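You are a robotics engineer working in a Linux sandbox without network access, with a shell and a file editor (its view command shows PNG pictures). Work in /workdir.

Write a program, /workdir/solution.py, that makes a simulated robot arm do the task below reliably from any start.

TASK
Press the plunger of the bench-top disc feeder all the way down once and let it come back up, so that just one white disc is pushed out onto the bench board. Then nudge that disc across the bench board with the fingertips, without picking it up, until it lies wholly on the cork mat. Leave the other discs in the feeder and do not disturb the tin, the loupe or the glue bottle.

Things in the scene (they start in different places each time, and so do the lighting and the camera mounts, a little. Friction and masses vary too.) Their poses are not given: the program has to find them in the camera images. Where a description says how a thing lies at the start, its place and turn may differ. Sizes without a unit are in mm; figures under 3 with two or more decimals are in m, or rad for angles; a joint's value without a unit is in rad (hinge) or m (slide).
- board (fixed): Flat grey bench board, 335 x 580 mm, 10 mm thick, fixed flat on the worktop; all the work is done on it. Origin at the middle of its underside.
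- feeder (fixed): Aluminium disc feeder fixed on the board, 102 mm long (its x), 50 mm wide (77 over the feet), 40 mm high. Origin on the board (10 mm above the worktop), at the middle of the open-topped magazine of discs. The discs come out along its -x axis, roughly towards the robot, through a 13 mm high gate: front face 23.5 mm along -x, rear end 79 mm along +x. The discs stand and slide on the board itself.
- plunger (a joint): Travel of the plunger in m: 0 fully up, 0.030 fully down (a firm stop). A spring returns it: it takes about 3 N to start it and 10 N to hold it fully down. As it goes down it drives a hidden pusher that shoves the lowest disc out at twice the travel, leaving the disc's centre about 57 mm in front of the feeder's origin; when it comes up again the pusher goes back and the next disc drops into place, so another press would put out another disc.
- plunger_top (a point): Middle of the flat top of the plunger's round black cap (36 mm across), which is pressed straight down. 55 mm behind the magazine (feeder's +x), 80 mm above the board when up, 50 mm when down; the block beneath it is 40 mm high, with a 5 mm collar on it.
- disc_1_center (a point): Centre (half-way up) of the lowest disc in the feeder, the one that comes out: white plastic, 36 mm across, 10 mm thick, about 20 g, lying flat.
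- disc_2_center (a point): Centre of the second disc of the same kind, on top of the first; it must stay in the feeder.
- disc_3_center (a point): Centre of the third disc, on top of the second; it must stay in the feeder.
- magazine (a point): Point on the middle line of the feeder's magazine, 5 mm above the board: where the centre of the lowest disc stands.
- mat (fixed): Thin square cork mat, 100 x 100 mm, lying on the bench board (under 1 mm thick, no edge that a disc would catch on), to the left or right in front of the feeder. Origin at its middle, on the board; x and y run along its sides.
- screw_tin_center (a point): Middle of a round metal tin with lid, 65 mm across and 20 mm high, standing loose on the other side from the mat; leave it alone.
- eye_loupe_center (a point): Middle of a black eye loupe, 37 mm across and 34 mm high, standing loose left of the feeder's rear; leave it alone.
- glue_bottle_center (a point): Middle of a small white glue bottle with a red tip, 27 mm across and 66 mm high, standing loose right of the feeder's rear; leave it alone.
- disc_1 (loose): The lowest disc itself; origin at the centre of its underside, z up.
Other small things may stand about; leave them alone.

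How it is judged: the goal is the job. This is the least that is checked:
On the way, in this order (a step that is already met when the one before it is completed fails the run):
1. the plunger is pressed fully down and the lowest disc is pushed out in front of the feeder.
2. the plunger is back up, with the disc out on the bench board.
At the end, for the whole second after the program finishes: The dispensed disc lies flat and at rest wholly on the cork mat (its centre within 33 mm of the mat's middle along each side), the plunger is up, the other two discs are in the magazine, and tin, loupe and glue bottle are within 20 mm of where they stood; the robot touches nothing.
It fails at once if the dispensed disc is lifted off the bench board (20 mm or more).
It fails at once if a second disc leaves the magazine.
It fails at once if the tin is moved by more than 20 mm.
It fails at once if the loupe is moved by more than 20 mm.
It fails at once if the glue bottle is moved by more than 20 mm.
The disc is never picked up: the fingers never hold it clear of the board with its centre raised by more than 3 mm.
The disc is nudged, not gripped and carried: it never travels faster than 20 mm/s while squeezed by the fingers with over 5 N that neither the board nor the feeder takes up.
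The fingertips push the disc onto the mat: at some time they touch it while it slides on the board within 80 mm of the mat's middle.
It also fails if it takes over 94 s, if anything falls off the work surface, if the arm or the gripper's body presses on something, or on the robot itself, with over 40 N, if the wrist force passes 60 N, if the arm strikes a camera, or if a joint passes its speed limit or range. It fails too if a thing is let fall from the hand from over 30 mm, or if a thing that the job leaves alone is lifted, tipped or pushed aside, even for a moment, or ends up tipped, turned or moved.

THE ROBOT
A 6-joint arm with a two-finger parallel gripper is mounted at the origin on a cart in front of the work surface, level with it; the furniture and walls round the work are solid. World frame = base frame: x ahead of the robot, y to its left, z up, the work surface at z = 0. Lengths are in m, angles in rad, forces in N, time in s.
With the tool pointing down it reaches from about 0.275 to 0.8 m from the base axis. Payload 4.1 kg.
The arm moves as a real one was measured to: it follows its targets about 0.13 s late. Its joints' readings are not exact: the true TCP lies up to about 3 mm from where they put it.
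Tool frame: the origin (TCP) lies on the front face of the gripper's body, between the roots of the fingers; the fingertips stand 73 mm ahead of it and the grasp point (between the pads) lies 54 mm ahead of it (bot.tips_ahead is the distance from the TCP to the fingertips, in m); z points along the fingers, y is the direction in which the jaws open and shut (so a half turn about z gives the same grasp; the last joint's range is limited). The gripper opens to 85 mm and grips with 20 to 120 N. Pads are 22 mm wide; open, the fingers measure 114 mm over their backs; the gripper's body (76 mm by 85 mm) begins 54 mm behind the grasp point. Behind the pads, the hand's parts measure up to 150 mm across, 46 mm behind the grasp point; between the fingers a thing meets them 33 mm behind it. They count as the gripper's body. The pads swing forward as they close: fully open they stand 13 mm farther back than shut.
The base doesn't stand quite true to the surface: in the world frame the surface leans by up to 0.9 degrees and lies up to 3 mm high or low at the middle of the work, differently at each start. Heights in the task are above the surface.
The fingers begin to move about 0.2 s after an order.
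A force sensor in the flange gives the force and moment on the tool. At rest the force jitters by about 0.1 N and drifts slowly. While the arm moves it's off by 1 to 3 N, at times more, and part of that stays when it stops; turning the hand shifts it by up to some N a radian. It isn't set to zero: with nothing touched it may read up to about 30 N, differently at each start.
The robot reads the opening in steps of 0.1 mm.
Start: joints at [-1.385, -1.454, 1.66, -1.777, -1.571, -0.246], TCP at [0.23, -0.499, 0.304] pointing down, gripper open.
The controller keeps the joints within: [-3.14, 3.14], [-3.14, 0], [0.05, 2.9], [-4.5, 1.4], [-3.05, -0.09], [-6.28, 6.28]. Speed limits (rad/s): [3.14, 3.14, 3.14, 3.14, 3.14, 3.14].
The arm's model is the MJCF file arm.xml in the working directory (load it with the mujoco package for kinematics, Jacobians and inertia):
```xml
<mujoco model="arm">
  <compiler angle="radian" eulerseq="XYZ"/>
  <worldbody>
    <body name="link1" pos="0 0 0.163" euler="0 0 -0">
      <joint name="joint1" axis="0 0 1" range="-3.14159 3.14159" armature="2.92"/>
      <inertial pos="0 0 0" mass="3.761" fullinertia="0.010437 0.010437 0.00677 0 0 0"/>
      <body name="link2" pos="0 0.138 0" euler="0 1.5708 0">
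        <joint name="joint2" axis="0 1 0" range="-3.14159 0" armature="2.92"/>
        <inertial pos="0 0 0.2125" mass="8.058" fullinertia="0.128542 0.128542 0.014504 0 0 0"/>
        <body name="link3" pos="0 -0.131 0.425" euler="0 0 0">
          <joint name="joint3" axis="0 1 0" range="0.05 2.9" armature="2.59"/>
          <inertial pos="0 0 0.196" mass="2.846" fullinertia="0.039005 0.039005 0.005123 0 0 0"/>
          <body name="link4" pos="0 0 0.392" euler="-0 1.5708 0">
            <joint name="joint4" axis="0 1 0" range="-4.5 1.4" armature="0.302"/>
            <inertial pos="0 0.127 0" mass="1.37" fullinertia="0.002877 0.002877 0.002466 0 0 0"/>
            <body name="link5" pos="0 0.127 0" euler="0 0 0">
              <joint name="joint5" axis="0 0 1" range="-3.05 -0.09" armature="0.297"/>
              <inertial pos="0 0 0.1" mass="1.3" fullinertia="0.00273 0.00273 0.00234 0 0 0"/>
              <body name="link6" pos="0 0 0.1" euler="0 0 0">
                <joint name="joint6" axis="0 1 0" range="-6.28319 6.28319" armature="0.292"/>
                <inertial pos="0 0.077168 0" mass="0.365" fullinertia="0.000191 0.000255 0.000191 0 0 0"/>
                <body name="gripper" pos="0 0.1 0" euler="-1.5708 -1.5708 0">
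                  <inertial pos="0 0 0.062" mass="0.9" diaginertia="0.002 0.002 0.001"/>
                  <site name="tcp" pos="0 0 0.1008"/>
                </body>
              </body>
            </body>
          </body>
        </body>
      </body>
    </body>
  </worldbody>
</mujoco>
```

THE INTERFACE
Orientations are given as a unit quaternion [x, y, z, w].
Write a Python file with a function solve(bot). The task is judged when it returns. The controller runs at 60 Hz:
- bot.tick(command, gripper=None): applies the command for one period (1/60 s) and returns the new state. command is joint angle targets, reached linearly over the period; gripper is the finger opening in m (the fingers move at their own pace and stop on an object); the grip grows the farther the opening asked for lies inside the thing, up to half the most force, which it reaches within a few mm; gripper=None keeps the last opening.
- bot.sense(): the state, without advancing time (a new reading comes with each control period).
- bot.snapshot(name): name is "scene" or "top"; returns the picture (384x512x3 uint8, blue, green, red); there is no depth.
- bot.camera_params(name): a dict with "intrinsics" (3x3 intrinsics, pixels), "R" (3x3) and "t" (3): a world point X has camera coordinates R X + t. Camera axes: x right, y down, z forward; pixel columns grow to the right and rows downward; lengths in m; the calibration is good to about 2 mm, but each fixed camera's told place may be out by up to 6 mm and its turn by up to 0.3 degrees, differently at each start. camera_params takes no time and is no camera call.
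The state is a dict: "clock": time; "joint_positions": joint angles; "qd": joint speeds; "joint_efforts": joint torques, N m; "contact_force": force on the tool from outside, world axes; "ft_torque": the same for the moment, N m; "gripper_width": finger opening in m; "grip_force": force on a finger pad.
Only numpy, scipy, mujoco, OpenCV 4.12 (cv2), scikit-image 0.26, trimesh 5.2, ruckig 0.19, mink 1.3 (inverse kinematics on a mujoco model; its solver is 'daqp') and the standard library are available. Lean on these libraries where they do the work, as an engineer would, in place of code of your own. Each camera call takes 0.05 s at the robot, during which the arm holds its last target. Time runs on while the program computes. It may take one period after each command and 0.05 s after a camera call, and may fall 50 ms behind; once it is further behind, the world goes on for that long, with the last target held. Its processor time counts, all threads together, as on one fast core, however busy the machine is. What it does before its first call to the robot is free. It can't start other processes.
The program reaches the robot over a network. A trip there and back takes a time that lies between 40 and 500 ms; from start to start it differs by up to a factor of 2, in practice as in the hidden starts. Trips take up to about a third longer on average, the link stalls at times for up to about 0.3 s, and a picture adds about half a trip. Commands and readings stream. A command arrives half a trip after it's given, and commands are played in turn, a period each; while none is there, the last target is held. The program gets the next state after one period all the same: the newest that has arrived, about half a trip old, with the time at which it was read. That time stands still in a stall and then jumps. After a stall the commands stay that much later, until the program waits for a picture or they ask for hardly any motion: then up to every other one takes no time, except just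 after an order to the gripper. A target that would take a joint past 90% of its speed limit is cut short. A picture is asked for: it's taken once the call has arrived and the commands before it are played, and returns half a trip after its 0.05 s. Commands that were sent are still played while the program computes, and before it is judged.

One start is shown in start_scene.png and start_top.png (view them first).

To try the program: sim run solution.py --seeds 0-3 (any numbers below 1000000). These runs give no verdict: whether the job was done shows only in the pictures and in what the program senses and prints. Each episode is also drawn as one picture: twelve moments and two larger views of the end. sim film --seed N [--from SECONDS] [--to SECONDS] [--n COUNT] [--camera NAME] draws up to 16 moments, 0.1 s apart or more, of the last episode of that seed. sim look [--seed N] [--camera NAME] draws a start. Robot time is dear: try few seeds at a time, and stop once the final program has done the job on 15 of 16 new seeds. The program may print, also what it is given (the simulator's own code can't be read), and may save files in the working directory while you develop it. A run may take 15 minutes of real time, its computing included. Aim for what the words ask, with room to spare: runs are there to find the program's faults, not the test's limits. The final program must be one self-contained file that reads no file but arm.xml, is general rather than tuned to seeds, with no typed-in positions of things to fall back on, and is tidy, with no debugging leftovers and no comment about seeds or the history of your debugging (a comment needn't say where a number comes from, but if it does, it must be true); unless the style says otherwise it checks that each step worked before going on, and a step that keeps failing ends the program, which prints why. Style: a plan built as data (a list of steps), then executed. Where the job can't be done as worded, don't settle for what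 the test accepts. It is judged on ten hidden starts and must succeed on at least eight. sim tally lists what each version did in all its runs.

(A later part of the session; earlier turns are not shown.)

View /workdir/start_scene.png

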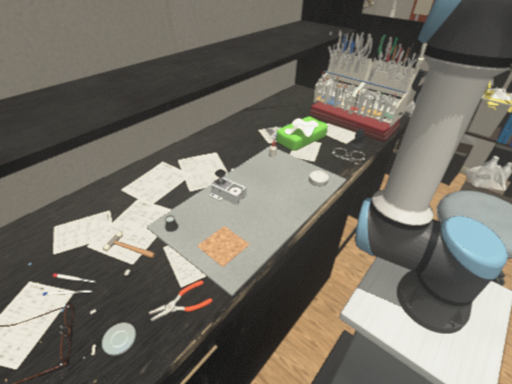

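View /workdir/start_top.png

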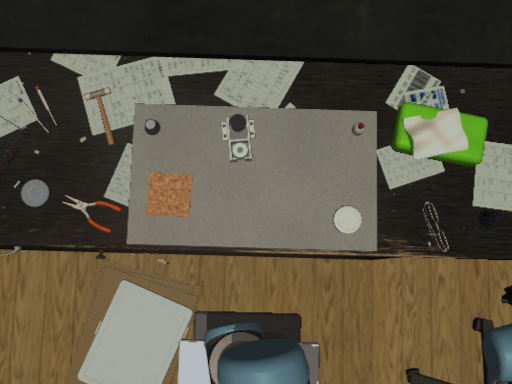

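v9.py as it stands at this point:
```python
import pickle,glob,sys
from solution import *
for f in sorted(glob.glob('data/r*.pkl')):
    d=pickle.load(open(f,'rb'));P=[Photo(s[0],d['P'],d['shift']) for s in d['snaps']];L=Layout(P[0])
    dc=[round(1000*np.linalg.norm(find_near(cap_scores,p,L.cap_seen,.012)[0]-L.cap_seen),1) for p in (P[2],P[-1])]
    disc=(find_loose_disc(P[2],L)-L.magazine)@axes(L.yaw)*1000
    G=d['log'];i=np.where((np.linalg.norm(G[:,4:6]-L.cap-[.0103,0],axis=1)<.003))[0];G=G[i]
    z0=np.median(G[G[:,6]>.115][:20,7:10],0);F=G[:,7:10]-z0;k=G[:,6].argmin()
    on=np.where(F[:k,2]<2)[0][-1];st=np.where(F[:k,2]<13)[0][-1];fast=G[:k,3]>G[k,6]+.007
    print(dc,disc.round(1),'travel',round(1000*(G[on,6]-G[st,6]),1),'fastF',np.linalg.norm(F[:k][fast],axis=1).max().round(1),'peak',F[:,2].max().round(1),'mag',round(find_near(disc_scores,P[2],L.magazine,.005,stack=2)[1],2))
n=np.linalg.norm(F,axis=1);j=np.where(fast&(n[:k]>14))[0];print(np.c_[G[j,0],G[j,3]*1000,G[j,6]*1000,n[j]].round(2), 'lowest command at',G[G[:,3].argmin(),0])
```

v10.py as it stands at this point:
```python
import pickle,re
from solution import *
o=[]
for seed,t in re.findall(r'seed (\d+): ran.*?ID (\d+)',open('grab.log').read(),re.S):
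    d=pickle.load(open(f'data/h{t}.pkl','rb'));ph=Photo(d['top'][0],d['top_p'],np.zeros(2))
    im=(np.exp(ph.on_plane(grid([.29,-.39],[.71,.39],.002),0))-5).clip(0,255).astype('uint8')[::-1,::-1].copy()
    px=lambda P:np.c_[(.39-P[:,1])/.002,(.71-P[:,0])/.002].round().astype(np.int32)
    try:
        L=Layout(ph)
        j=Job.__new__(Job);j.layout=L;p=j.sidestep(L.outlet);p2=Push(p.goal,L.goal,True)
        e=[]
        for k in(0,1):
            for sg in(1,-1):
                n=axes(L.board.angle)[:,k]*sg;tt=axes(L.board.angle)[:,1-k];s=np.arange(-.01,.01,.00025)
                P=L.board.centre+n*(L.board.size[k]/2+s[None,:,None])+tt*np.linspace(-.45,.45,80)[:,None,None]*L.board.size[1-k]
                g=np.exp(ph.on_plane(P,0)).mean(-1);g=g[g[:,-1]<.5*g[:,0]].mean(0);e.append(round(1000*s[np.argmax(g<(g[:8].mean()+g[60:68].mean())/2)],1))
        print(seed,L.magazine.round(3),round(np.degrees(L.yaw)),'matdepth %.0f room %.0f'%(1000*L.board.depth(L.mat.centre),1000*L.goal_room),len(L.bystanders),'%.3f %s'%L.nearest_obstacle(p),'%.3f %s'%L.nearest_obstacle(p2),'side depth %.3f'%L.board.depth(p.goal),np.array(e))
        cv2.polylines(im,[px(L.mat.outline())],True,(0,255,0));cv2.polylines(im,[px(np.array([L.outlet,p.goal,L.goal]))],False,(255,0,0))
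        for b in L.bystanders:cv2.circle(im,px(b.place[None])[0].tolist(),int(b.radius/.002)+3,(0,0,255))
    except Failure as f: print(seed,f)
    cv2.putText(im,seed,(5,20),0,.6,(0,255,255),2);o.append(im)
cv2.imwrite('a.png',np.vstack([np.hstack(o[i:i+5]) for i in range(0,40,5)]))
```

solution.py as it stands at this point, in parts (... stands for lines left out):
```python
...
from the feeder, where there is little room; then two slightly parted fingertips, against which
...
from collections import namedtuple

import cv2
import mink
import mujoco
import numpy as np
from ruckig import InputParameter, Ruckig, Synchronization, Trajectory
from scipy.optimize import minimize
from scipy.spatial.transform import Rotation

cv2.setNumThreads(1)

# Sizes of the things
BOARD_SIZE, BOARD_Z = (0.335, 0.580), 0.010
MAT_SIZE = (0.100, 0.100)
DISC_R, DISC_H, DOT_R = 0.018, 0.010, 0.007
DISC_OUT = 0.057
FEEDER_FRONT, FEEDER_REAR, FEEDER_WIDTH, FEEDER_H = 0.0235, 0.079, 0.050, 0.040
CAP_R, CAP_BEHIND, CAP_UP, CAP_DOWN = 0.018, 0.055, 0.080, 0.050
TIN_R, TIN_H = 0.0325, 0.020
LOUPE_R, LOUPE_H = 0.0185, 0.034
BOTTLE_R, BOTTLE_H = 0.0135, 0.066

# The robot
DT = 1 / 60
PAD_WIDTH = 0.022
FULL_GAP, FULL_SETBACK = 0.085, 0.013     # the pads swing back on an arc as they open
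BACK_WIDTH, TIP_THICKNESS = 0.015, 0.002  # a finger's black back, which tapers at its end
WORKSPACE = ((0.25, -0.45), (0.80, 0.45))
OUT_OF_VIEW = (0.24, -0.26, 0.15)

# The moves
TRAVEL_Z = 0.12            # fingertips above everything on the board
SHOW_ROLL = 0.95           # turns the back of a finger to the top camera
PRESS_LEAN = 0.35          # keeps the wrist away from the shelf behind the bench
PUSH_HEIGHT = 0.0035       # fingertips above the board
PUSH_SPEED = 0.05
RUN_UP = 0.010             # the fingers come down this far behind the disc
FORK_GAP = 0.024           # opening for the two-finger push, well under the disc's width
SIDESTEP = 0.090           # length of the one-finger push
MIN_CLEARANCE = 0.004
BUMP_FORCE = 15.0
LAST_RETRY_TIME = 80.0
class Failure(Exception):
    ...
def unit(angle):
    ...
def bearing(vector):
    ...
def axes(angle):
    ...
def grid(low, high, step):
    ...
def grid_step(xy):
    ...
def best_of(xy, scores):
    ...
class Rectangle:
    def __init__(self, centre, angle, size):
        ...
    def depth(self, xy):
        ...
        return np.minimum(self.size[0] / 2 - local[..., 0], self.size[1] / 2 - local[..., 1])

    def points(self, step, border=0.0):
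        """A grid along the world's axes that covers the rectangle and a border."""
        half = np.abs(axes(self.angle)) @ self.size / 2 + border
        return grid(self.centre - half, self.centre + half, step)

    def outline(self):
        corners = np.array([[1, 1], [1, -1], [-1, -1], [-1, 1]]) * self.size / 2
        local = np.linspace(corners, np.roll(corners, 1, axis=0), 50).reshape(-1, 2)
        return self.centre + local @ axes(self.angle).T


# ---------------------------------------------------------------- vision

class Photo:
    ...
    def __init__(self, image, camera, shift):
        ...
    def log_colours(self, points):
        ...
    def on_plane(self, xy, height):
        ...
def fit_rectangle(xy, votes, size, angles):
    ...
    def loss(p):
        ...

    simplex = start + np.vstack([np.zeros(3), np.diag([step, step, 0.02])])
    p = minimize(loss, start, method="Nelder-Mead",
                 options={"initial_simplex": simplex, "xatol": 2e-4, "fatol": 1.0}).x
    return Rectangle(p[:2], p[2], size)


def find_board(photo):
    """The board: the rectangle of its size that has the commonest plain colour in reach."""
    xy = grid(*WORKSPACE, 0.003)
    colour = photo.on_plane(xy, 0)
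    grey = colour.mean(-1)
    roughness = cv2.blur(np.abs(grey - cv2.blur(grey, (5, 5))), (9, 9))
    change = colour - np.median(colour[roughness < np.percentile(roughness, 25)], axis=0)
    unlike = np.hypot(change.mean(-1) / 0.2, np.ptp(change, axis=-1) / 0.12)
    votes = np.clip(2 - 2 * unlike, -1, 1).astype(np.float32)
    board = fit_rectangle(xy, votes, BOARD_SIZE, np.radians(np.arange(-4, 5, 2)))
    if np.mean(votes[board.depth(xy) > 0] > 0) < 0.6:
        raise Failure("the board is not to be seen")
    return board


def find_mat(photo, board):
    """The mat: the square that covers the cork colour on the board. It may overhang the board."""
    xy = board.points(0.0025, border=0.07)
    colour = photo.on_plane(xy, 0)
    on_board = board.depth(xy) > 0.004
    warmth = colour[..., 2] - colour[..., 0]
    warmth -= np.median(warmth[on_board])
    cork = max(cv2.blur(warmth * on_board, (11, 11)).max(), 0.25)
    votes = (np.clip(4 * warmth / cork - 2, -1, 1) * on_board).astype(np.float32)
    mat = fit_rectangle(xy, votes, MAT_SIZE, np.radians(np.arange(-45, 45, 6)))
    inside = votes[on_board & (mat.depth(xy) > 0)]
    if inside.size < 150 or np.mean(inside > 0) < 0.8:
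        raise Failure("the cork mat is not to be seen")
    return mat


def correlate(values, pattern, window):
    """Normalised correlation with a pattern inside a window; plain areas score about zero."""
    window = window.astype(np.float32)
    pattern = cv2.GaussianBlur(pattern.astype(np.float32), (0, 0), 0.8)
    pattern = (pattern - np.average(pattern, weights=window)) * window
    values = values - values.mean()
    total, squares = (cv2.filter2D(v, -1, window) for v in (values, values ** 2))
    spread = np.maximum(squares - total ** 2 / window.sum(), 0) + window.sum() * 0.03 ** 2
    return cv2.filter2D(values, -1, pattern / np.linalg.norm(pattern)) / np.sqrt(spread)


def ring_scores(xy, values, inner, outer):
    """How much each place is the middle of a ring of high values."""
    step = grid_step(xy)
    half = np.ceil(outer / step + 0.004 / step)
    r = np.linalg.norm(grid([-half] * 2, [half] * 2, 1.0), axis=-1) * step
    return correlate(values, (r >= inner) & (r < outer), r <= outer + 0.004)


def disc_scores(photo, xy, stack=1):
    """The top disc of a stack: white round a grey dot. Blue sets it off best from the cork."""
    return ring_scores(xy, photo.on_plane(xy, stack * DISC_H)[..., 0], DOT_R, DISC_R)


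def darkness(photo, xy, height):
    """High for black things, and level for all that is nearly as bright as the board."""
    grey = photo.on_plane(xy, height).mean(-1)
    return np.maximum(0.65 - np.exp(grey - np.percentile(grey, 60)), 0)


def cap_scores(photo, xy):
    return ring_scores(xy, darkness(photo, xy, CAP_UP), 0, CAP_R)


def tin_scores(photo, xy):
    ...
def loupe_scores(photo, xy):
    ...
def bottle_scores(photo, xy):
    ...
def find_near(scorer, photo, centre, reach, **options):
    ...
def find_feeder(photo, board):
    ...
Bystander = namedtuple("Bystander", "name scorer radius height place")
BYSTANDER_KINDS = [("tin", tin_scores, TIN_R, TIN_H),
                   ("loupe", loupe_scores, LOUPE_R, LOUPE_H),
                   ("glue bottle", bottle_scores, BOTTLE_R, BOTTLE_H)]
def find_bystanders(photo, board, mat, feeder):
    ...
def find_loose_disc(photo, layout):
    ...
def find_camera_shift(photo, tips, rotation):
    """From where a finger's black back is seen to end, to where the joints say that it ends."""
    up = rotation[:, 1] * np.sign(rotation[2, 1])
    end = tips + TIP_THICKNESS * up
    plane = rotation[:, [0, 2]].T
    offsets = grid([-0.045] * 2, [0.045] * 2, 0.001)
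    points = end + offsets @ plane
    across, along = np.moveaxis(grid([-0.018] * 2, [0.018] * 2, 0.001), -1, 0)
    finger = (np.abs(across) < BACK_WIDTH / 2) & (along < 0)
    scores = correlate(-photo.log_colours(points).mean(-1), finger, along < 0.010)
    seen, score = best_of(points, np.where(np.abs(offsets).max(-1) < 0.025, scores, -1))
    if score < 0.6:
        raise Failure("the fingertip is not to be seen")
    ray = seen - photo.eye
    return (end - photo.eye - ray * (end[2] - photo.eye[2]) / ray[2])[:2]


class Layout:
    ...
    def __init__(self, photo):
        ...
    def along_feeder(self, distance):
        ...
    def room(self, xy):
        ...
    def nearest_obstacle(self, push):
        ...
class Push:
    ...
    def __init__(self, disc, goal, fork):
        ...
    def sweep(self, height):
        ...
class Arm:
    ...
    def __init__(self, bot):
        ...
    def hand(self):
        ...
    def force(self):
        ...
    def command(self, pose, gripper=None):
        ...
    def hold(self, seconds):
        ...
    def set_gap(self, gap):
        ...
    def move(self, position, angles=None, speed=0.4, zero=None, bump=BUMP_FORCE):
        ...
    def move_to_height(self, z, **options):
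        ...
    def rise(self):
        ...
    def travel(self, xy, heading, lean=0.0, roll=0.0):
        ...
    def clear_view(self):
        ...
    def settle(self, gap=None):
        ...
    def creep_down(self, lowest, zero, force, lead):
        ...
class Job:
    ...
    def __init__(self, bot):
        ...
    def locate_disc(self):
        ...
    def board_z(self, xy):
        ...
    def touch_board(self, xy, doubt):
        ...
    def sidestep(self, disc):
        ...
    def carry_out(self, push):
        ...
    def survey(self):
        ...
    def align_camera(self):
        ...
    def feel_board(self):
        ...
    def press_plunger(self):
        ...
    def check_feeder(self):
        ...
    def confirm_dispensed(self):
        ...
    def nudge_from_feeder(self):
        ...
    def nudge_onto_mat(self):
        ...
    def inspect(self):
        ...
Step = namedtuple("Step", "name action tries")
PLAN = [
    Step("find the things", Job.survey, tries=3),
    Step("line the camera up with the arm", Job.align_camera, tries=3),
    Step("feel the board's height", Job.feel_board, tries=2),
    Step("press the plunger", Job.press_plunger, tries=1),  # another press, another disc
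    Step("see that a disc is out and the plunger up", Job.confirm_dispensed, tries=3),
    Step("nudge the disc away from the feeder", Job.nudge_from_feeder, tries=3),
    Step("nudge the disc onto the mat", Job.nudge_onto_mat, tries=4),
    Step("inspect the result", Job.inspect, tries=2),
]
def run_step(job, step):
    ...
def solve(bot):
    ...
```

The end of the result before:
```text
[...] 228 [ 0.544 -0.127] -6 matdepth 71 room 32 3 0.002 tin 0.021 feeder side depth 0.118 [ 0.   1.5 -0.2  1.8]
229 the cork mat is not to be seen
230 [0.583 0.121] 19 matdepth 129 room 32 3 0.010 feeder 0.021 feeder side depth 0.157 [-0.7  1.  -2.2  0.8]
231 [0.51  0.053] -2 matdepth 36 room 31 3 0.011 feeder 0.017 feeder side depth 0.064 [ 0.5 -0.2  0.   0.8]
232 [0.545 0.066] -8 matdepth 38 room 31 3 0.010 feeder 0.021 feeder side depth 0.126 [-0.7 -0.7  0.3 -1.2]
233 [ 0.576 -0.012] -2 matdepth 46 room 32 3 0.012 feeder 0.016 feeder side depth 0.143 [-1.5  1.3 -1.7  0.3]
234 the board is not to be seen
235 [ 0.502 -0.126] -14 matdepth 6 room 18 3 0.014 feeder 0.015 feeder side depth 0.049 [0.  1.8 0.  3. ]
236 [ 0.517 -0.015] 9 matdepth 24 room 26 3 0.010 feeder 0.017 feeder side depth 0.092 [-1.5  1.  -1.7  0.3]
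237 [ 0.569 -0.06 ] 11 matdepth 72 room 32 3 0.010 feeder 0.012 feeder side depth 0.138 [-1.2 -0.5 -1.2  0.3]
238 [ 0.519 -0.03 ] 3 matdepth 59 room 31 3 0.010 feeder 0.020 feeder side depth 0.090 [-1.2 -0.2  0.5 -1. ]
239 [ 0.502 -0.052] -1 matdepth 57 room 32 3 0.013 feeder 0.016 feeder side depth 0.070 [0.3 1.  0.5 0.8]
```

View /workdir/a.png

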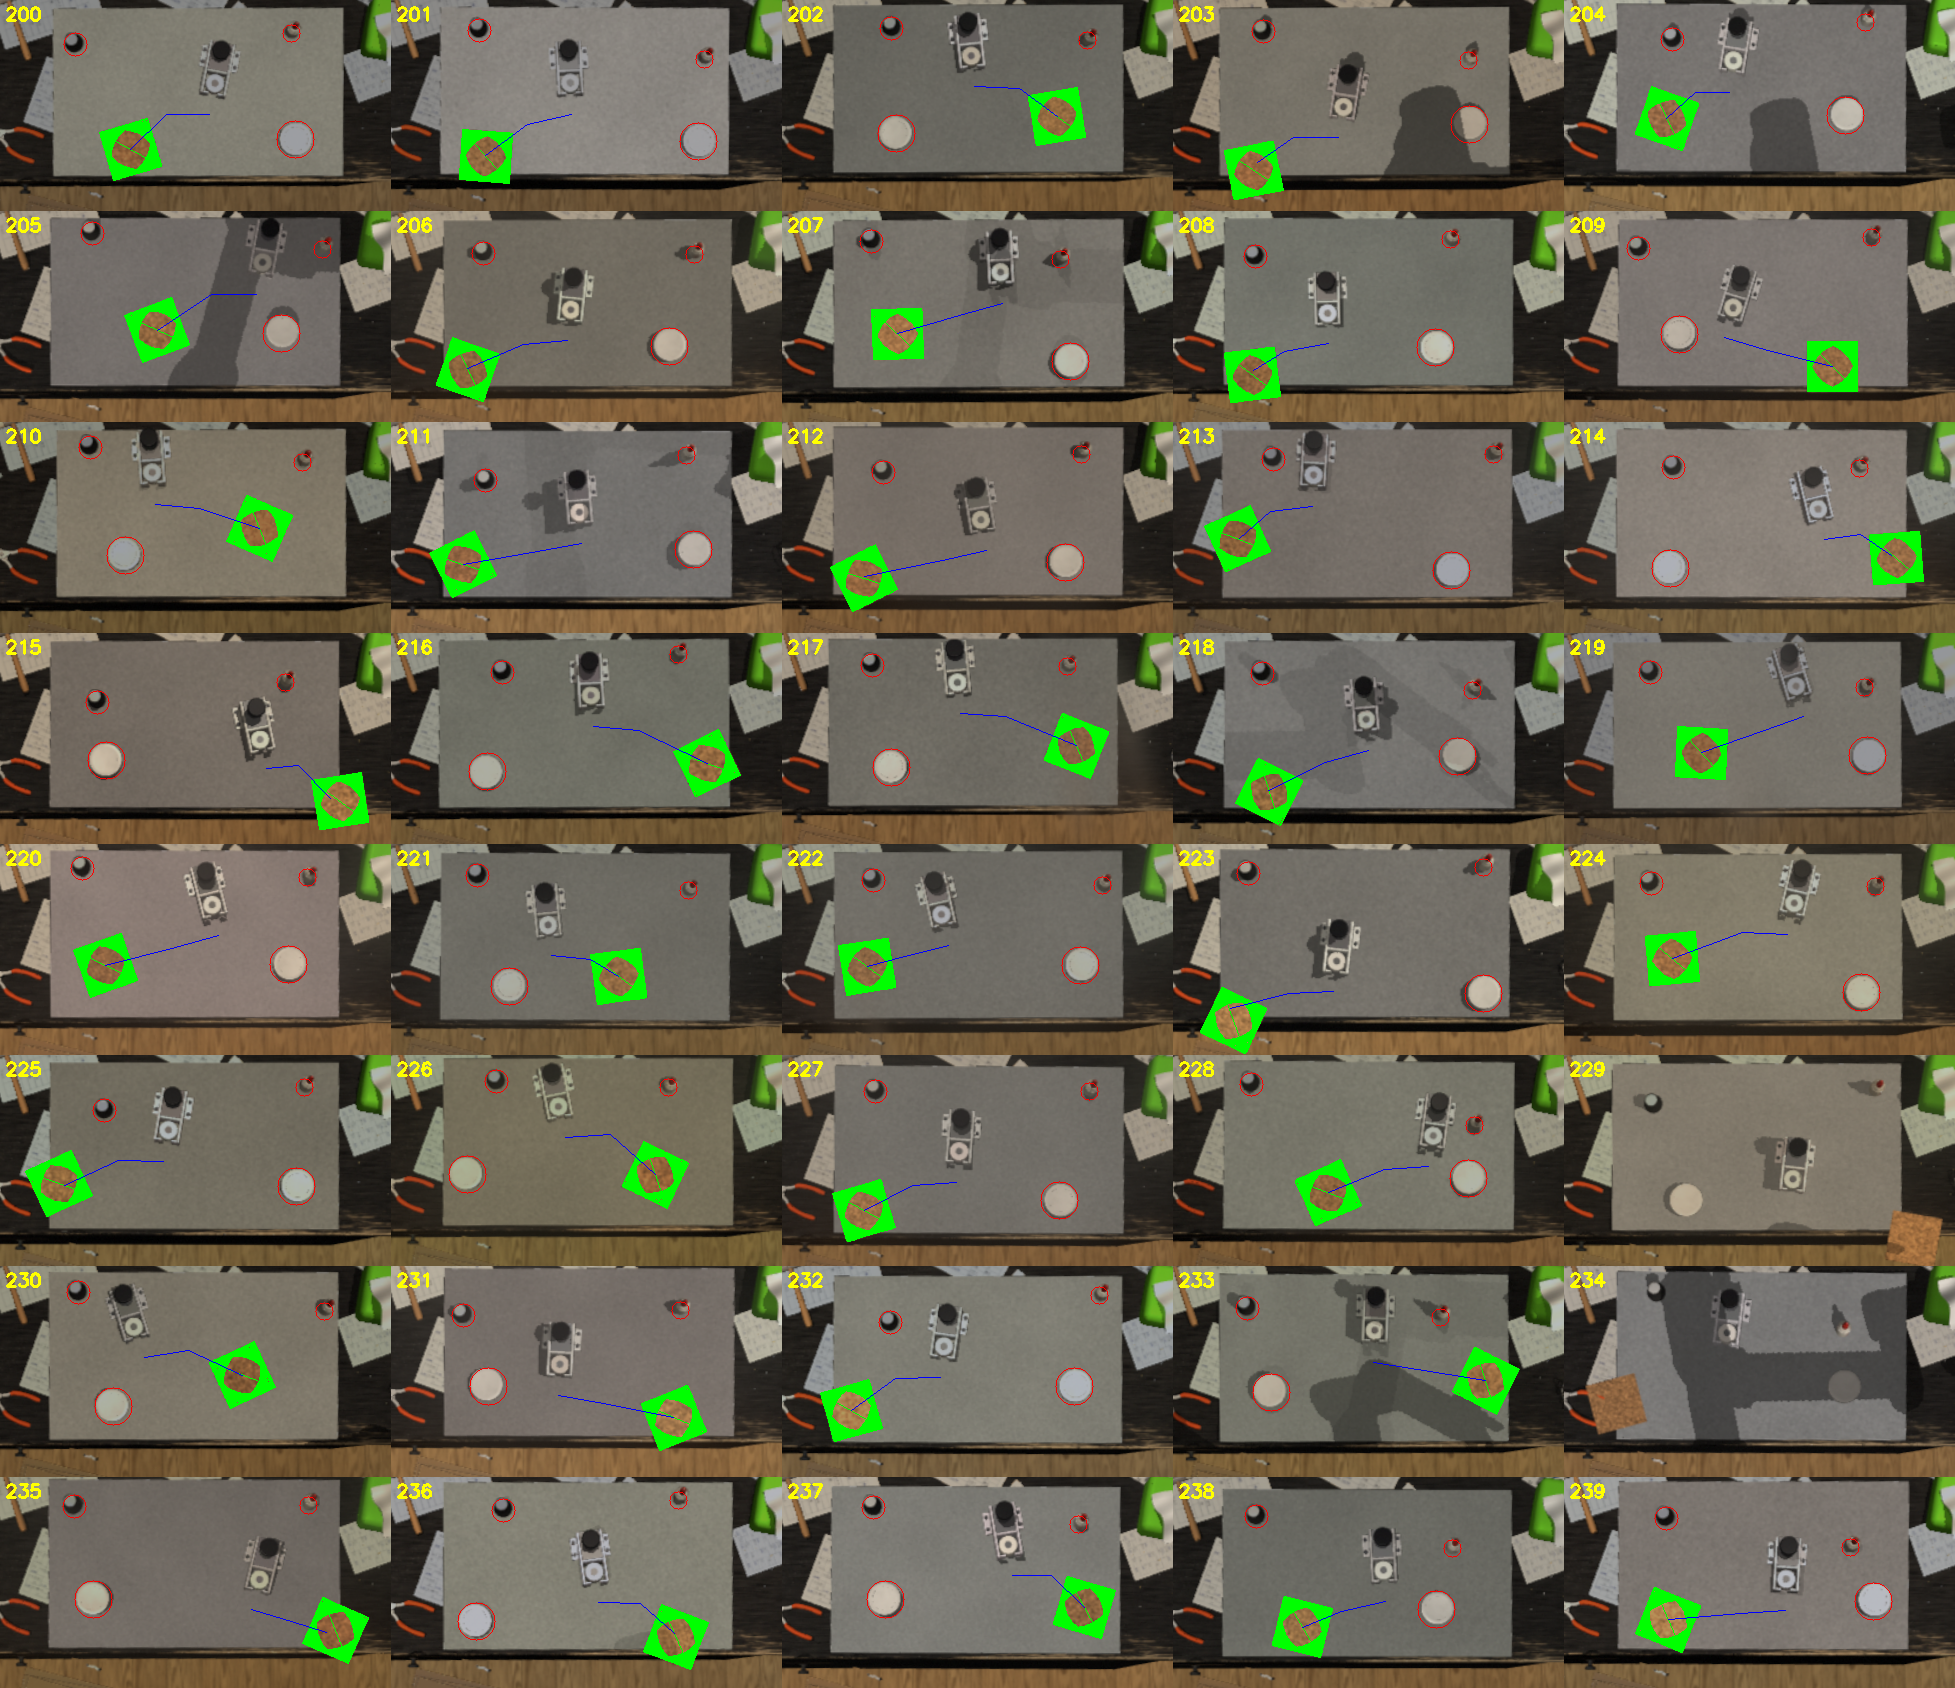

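```bash
cd /workdir; cp solution.py old.py; python - <<'E'
s=open('solution.py').read()
def rep(a,b):
    global s
    assert s.count(a)==1,a
    s=s.replace(a,b)
def between(a,b,new): rep(s[s.index(a):s.index(b)],new)
rep("import minimize","import least_squares, minimize")
between("def find_board(","def ring_scores(",'''def find_board(photo):
    """The board: the rectangle of its size that is most brighter than what lies round it.
    It is then stretched onto its edges as seen, since the disc may have to stop close to them."""
    xy = grid(*WORKSPACE, 0.003)
    grey = photo.on_plane(xy, 0).mean(-1)
    rough = fit_rectangle(xy, grey - cv2.GaussianBlur(grey, (0, 0), 2), BOARD_SIZE,
                          np.radians(np.arange(-4, 4.5, 1)))
    sides = rough.outline()
    outwards = np.roll(sides, -1, axis=0) - sides
    outwards = outwards[:, ::-1] * [-1, 1] / np.linalg.norm(outwards, axis=1, keepdims=True)
    rays = sides[:, None] + np.arange(-0.006, 0.006, 0.0005)[:, None] * outwards[:, None]
    profiles = np.exp(photo.on_plane(rays, 0)).mean(-1)
    inner, outer = profiles[:, :3].mean(1), profiles[:, -3:].mean(1)
    sharp = outer < 0.6 * inner
    if sharp.mean() < 0.35:
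        raise Failure("the board is not to be seen")
    halfway = (profiles < (inner + outer)[:, None] / 2).argmax(1)
    edge = rays[sharp, halfway[sharp]]
    p = least_squares(lambda p: Rectangle(p[:2], p[2], p[3:]).depth(edge),
                      [*rough.centre, rough.angle, *rough.size], loss="cauchy", f_scale=0.001).x
    return Rectangle(p[:2], p[2], p[3:])


def find_mat(photo, board):
    """The mat: the square that covers the cork colour on the board. It may overhang the board,
    but the floor has its colour too, so what is seen off the board can only count against."""
    xy = board.points(0.0025, border=0.09)
    colour = photo.on_plane(xy, 0)
    on_board = board.depth(xy) > 0.002
    warmth = colour[..., 2] - colour[..., 0]
    warmth -= np.median(warmth[on_board])
    cork = max(cv2.medianBlur(warmth * on_board, 5).max() * 0.85, 0.25)
    votes = np.clip(4 * warmth / cork - 2, -1, 1)
    votes = np.where(on_board, votes, 0.3 * np.minimum(votes, 0)).astype(np.float32)
    mat = fit_rectangle(xy, votes, MAT_SIZE, np.radians(np.arange(-45, 45, 5)))
    inside = votes[on_board & (mat.depth(xy) > 0)]
    if inside.size < 40 or np.mean(inside > 0) < 0.75:
        raise Failure("the cork mat is not to be seen on the board")
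    return mat


def match(values, pattern, window, step):
    """Likeness to a pattern inside a window, up to 1: the mean of the normalised correlation,
    which is sharp, and of the agreement in edge direction, which shadows hardly upset."""
    window = window.astype(np.float32)
    pattern = cv2.GaussianBlur(pattern.astype(np.float32), (0, 0), 0.8)
    values = values - values.mean()

    level = (pattern - np.average(pattern, weights=window)) * window
    total, squares = (cv2.filter2D(v, -1, window) for v in (values, values ** 2))
    spread = np.maximum(squares - total ** 2 / window.sum(), 0) + window.sum() * 0.03 ** 2
    correlation = cv2.filter2D(values, -1, level / np.linalg.norm(level)) / np.sqrt(spread)

    slopes, edges = np.array(np.gradient(values)), np.array(np.gradient(pattern)) * window
    slopes /= np.hypot(np.hypot(*slopes), FAINT_SLOPE * step)
    agreement = sum(cv2.filter2D(s, -1, e) for s, e in zip(slopes, edges)) / np.hypot(*edges).sum()
    return (correlation + agreement) / 2


''')
rep("that is most brighter than what lies round it","that stands out brightest from its surroundings")
rep("correlate(values, (r >= inner) & (r < outer), r <= outer + 0.004)","match(values, (r >= inner) & (r < outer), r <= outer + 0.004, step)")
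rep("correlate(-photo.log_colours(points).mean(-1), finger, along < 0.010)","match(-photo.log_colours(points).mean(-1), finger, along < 0.010, 0.001)")
rep("np.roll(corners, 1, axis=0), 50).reshape(-1, 2)","np.roll(corners, -1, axis=0), 50, endpoint=False, axis=1)\n        local = local.reshape(-1, 2)")
rep("    def outline(self):\n",'    def outline(self):\n        """Points along the sides, clockwise."""\n')
rep("\n# The robot\n","\nFAINT_SLOPE = 10.0         # change of log brightness per m below which an edge is mostly noise\n\n# The robot\n")
open('solution.py','w').write(s)
E
sed -i 's/cv2.polylines(im,\[px(L.mat.outline())\],True,(0,255,0))/cv2.polylines(im,[px(L.mat.outline()[::50])],True,(0,255,0))/' v10.py
python v10.py
cat > v11.py <<'E'
import pickle,glob,sys,importlib,numpy as np,cv2,io,contextlib
for name in('old','solution'):
  S=importlib.import_module(name);rng=np.random.default_rng(0);R={k:[] for k in('disc','finger','feeder','mat')}
  for f in sorted(glob.glob('data/r*.pkl')):
    d=pickle.load(open(f,'rb'));mk=lambda im:S.Photo(im,d['P'],np.zeros(2));ims=[s[0] for s in d['snaps']];L=S.Layout(mk(ims[0]))
    def shade(im,X):
        h=d['P']['intrinsics']@(d['P']['R']@X+d['P']['t']);u=h[:2]/h[2]+rng.uniform(-6,6,2);n=S.unit(rng.uniform(0,6.28))
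        V,U=np.mgrid[:384,:512];t=(U-u[0])*n[0]+(V-u[1])*n[1];m=cv2.GaussianBlur(((t>0)&(t<60)).astype('f'),(0,0),.6)
        return mk((im*(1-.58*m[...,None])+rng.normal(0,.7,im.shape)).clip(0,255))
    def tr(k,fn,ref):
        try:R[k].append(1000*np.linalg.norm(fn()-ref))
        except S.Failure:R[k].append(np.nan)
    for i in(2,3,-1):
        ref=S.find_loose_disc(mk(ims[i]),L)
        for _ in range(4):tr('disc',lambda:S.find_loose_disc(shade(ims[i],np.r_[ref,.02]),L),ref)
    h=d['snaps'][1][1];ref=S.find_camera_shift(mk(ims[1]),*h)
    for _ in range(6):tr('finger',lambda:S.find_camera_shift(shade(ims[1],h[0]),*h),ref)
    for X in[np.r_[L.magazine,.04],np.r_[L.cap,.09]]*3:tr('feeder',lambda:np.r_[S.find_feeder(shade(ims[0],X),L.board)],np.r_[L.magazine,L.cap_seen])
    for _ in range(2):tr('mat',lambda:S.find_mat(shade(ims[0],np.r_[L.mat.centre,.01]),L.board).centre,L.mat.centre)
  for k,v in R.items():v=np.array(v);print(name,k,len(v),'fail',np.isnan(v).sum(),'err',np.nanpercentile(v,[50,90,100]).round(1))
E
python v11.py
```

View /workdir/a.png

```text
200 [ 0.539 -0.038] -10 matdepth 53 room 32 3 0.010 feeder 0.016 feeder side depth 0.124 [ 0.   0.   0.  -0.2]
201 [0.54  0.033] 3 matdepth 47 room 32 3 0.010 feeder 0.021 feeder side depth 0.111 [-10.    0.8  -0.2   0. ]
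202 [0.593 0.013] 7 matdepth 111 room 31 3 0.010 feeder 0.021 feeder side depth 0.165 [-0.2  0.  -0.2  0. ]
203 [0.492 0.05 ] -10 matdepth 10 room 19 3 0.010 feeder 0.020 feeder side depth 0.075 [-0.2  0.   0.   0. ]
204 [0.583 0.051] -10 matdepth 101 room 32 3 0.011 feeder 0.007 feeder side depth 0.157 [0. 0. 0. 0.]
205 [ 0.601 -0.131] -11 matdepth 111 room 32 3 0.010 feeder 0.020 feeder side depth 0.151 [0. 0. 0. 0.]
206 [0.509 0.032] -5 matdepth 34 room 30 3 0.010 feeder 0.021 feeder side depth 0.084 [ 0.  -0.2  0.  -0.2]
207 [ 0.583 -0.045] 5 matdepth 119 room 32 3 0.010 feeder 0.018 feeder side depth 0.156 [-10.    0.8   0.    0. ]
208 [0.502 0.08 ] 0 matdepth 19 room 23 3 0.010 feeder 0.021 feeder side depth 0.067 [0. 0. 0. 0.]
209 [0.512 0.052] -18 matdepth 40 room 32 3 0.013 tin 0.011 feeder side depth 0.070 [-0.2 -0.2 -0.2  0. ]
210 [0.603 0.086] 4 matdepth 148 room 32 3 0.010 feeder 0.020 feeder side depth 0.148 [-4.7  0.5  0.   0. ]
211 [0.525 0.015] 4 matdepth 40 room 32 3 0.013 feeder 0.016 feeder side depth 0.104 [-3.   0.5  0.   0. ]
212 [ 0.509 -0.007] 12 matdepth 33 room 30 3 0.016 feeder 0.013 feeder side depth 0.069 [0.  0.  0.3 0. ]
213 [0.598 0.108] -4 matdepth 32 room 30 3 0.010 feeder 0.017 feeder side depth 0.097 [ 0.   0.   0.  -0.2]
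214 [ 0.531 -0.115] 16 matdepth 20 room 23 3 0.010 feeder 0.010 feeder side depth 0.092 [0. 0. 0. 0.]
215 [ 0.494 -0.127] 15 matdepth -3 room 13 3 0.011 feeder 0.005 feeder side depth 0.081 [ 0.   0.  -0.2  0. ]
216 [ 0.58  -0.009] 5 matdepth 45 room 32 3 0.010 feeder 0.021 feeder side depth 0.153 [ 0.  -0.2  0.   0. ]
217 [0.605 0.04 ] 5 matdepth 83 room 32 3 0.010 feeder 0.021 feeder side depth 0.159 [ 0.   0.  -0.2  0. ]
218 [0.532 0.005] 5 matdepth 44 room 32 3 0.010 feeder 0.020 feeder side depth 0.104 [-1.  1.  0.  0.]
219 [ 0.599 -0.071] 18 matdepth 110 room 32 3 0.015 feeder 0.014 feeder side depth 0.153 [-0.2 -0.2  0.   0. ]
220 [ 0.583 -0.032] 16 matdepth 104 room 32 3 0.016 feeder 0.012 feeder side depth 0.139 [0. 0. 0. 0.]
221 [0.544 0.077] 5 matdepth 88 room 32 3 0.010 feeder 0.014 feeder side depth 0.122 [0. 0. 0. 0.]
222 [0.563 0.071] 12 matdepth 67 room 32 3 0.015 feeder 0.014 feeder side depth 0.123 [ 0.  -0.2  0.   0. ]
223 [0.472 0.062] -7 matdepth 4 room 17 3 0.010 feeder 0.020 feeder side depth 0.057 [-10.    0.8   0.    0. ]
224 [ 0.586 -0.068] -12 matdepth 118 room 32 3 0.010 feeder 0.021 feeder side depth 0.157 [-0.2  0.  -0.5  0. ]
225 [0.555 0.054] -9 matdepth 19 room 24 3 0.010 feeder 0.021 feeder side depth 0.139 [-10.    0.8   0.    0. ]
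226 [0.602 0.055] 13 matdepth 101 room 32 3 0.010 feeder 0.019 feeder side depth 0.153 [ 0.  -0.2 -0.2  0. ]
227 [0.514 0.037] -6 matdepth 44 room 32 3 0.010 feeder 0.021 feeder side depth 0.096 [0.  0.3 0.  0. ]
228 [ 0.543 -0.126] -8 matdepth 72 room 32 3 0.005 tin 0.021 feeder side depth 0.122 [ 0.   0.   0.  -0.2]
229 too little of the mat lies on the board to hold the disc
230 [0.583 0.121] 17 matdepth 129 room 32 3 0.010 feeder 0.021 feeder side depth 0.159 [0. 0. 0. 0.]
231 [0.51  0.053] -2 matdepth 36 room 31 3 0.011 feeder 0.017 feeder side depth 0.064 [ 0.  -0.2  0.   0. ]
232 [0.545 0.066] -8 matdepth 37 room 32 3 0.010 feeder 0.020 feeder side depth 0.125 [5.3 0.3 0.3 0. ]
233 [ 0.575 -0.012] -2 matdepth 46 room 32 3 0.012 feeder 0.016 feeder side depth 0.144 [ 0.   0.3  0.  -0.2]
234 [0.571 0.064] -8 matdepth 0 room 15 3 0.010 feeder 0.020 feeder side depth 0.124 [-0.2  0.   0.   0. ]
235 [ 0.501 -0.126] -14 matdepth 9 room 20 3 0.014 feeder 0.015 feeder side depth 0.050 [0. 0. 0. 0.]
236 [ 0.517 -0.015] 10 matdepth 25 room 26 3 0.010 feeder 0.016 feeder side depth 0.094 [ 0.   0.  -0.2  0. ]
237 [ 0.569 -0.06 ] 11 matdepth 72 room 32 3 0.010 feeder 0.011 feeder side depth 0.138 [ 0.   0.  -0.2  0. ]
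238 [ 0.519 -0.029] 2 matdepth 71 room 32 3 0.010 feeder 0.020 feeder side depth 0.103 [5.8 0.5 0.  0. ]
239 [ 0.502 -0.052] -1 matdepth 70 room 32 3 0.013 feeder 0.016 feeder side depth 0.082 [-7.5  0.5 -0.2  0. ]
old disc 132 fail 65 err [1.4 2.2 3.2]
old finger 66 fail 0 err [ 1.   2.5 19.7]
old feeder 66 fail 5 err [1.3 3.2 5.7]
old mat 22 fail 0 err [0.1 0.2 0.2]
/workdir/v10.py:16: RuntimeWarning: Mean of empty slice.
  g=np.exp(ph.on_plane(P,0)).mean(-1);g=g[g[:,-1]<.5*g[:,0]].mean(0);e.append(round(1000*s[np.argmax(g<(g[:8].mean()+g[60:68].mean())/2)],1))
numpy/_core/_methods.py:136: RuntimeWarning: invalid value encountered in divide
  ret = um.true_divide(
Traceback (most recent call last):
  File "/workdir/v11.py", line 5, in <module>
    d=pickle.load(open(f,'rb'));mk=lambda im:S.Photo(im,d['P'],np.zeros(2));ims=[s[0] for s in d['snaps']];L=S.Layout(mk(ims[0]))
                                                                                                             ~~~~~~~~^^^^^^^^^^^^
  File "/workdir/solution.py", line 332, in __init__
    self.magazine, self.cap_seen = find_feeder(photo, self.board)
                                   ~~~~~~~~~~~^^^^^^^^^^^^^^^^^^^
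  File "/workdir/solution.py", line 274, in find_feeder
    raise Failure("the feeder is not to be seen")
solution.Failure: the feeder is not to be seen
```

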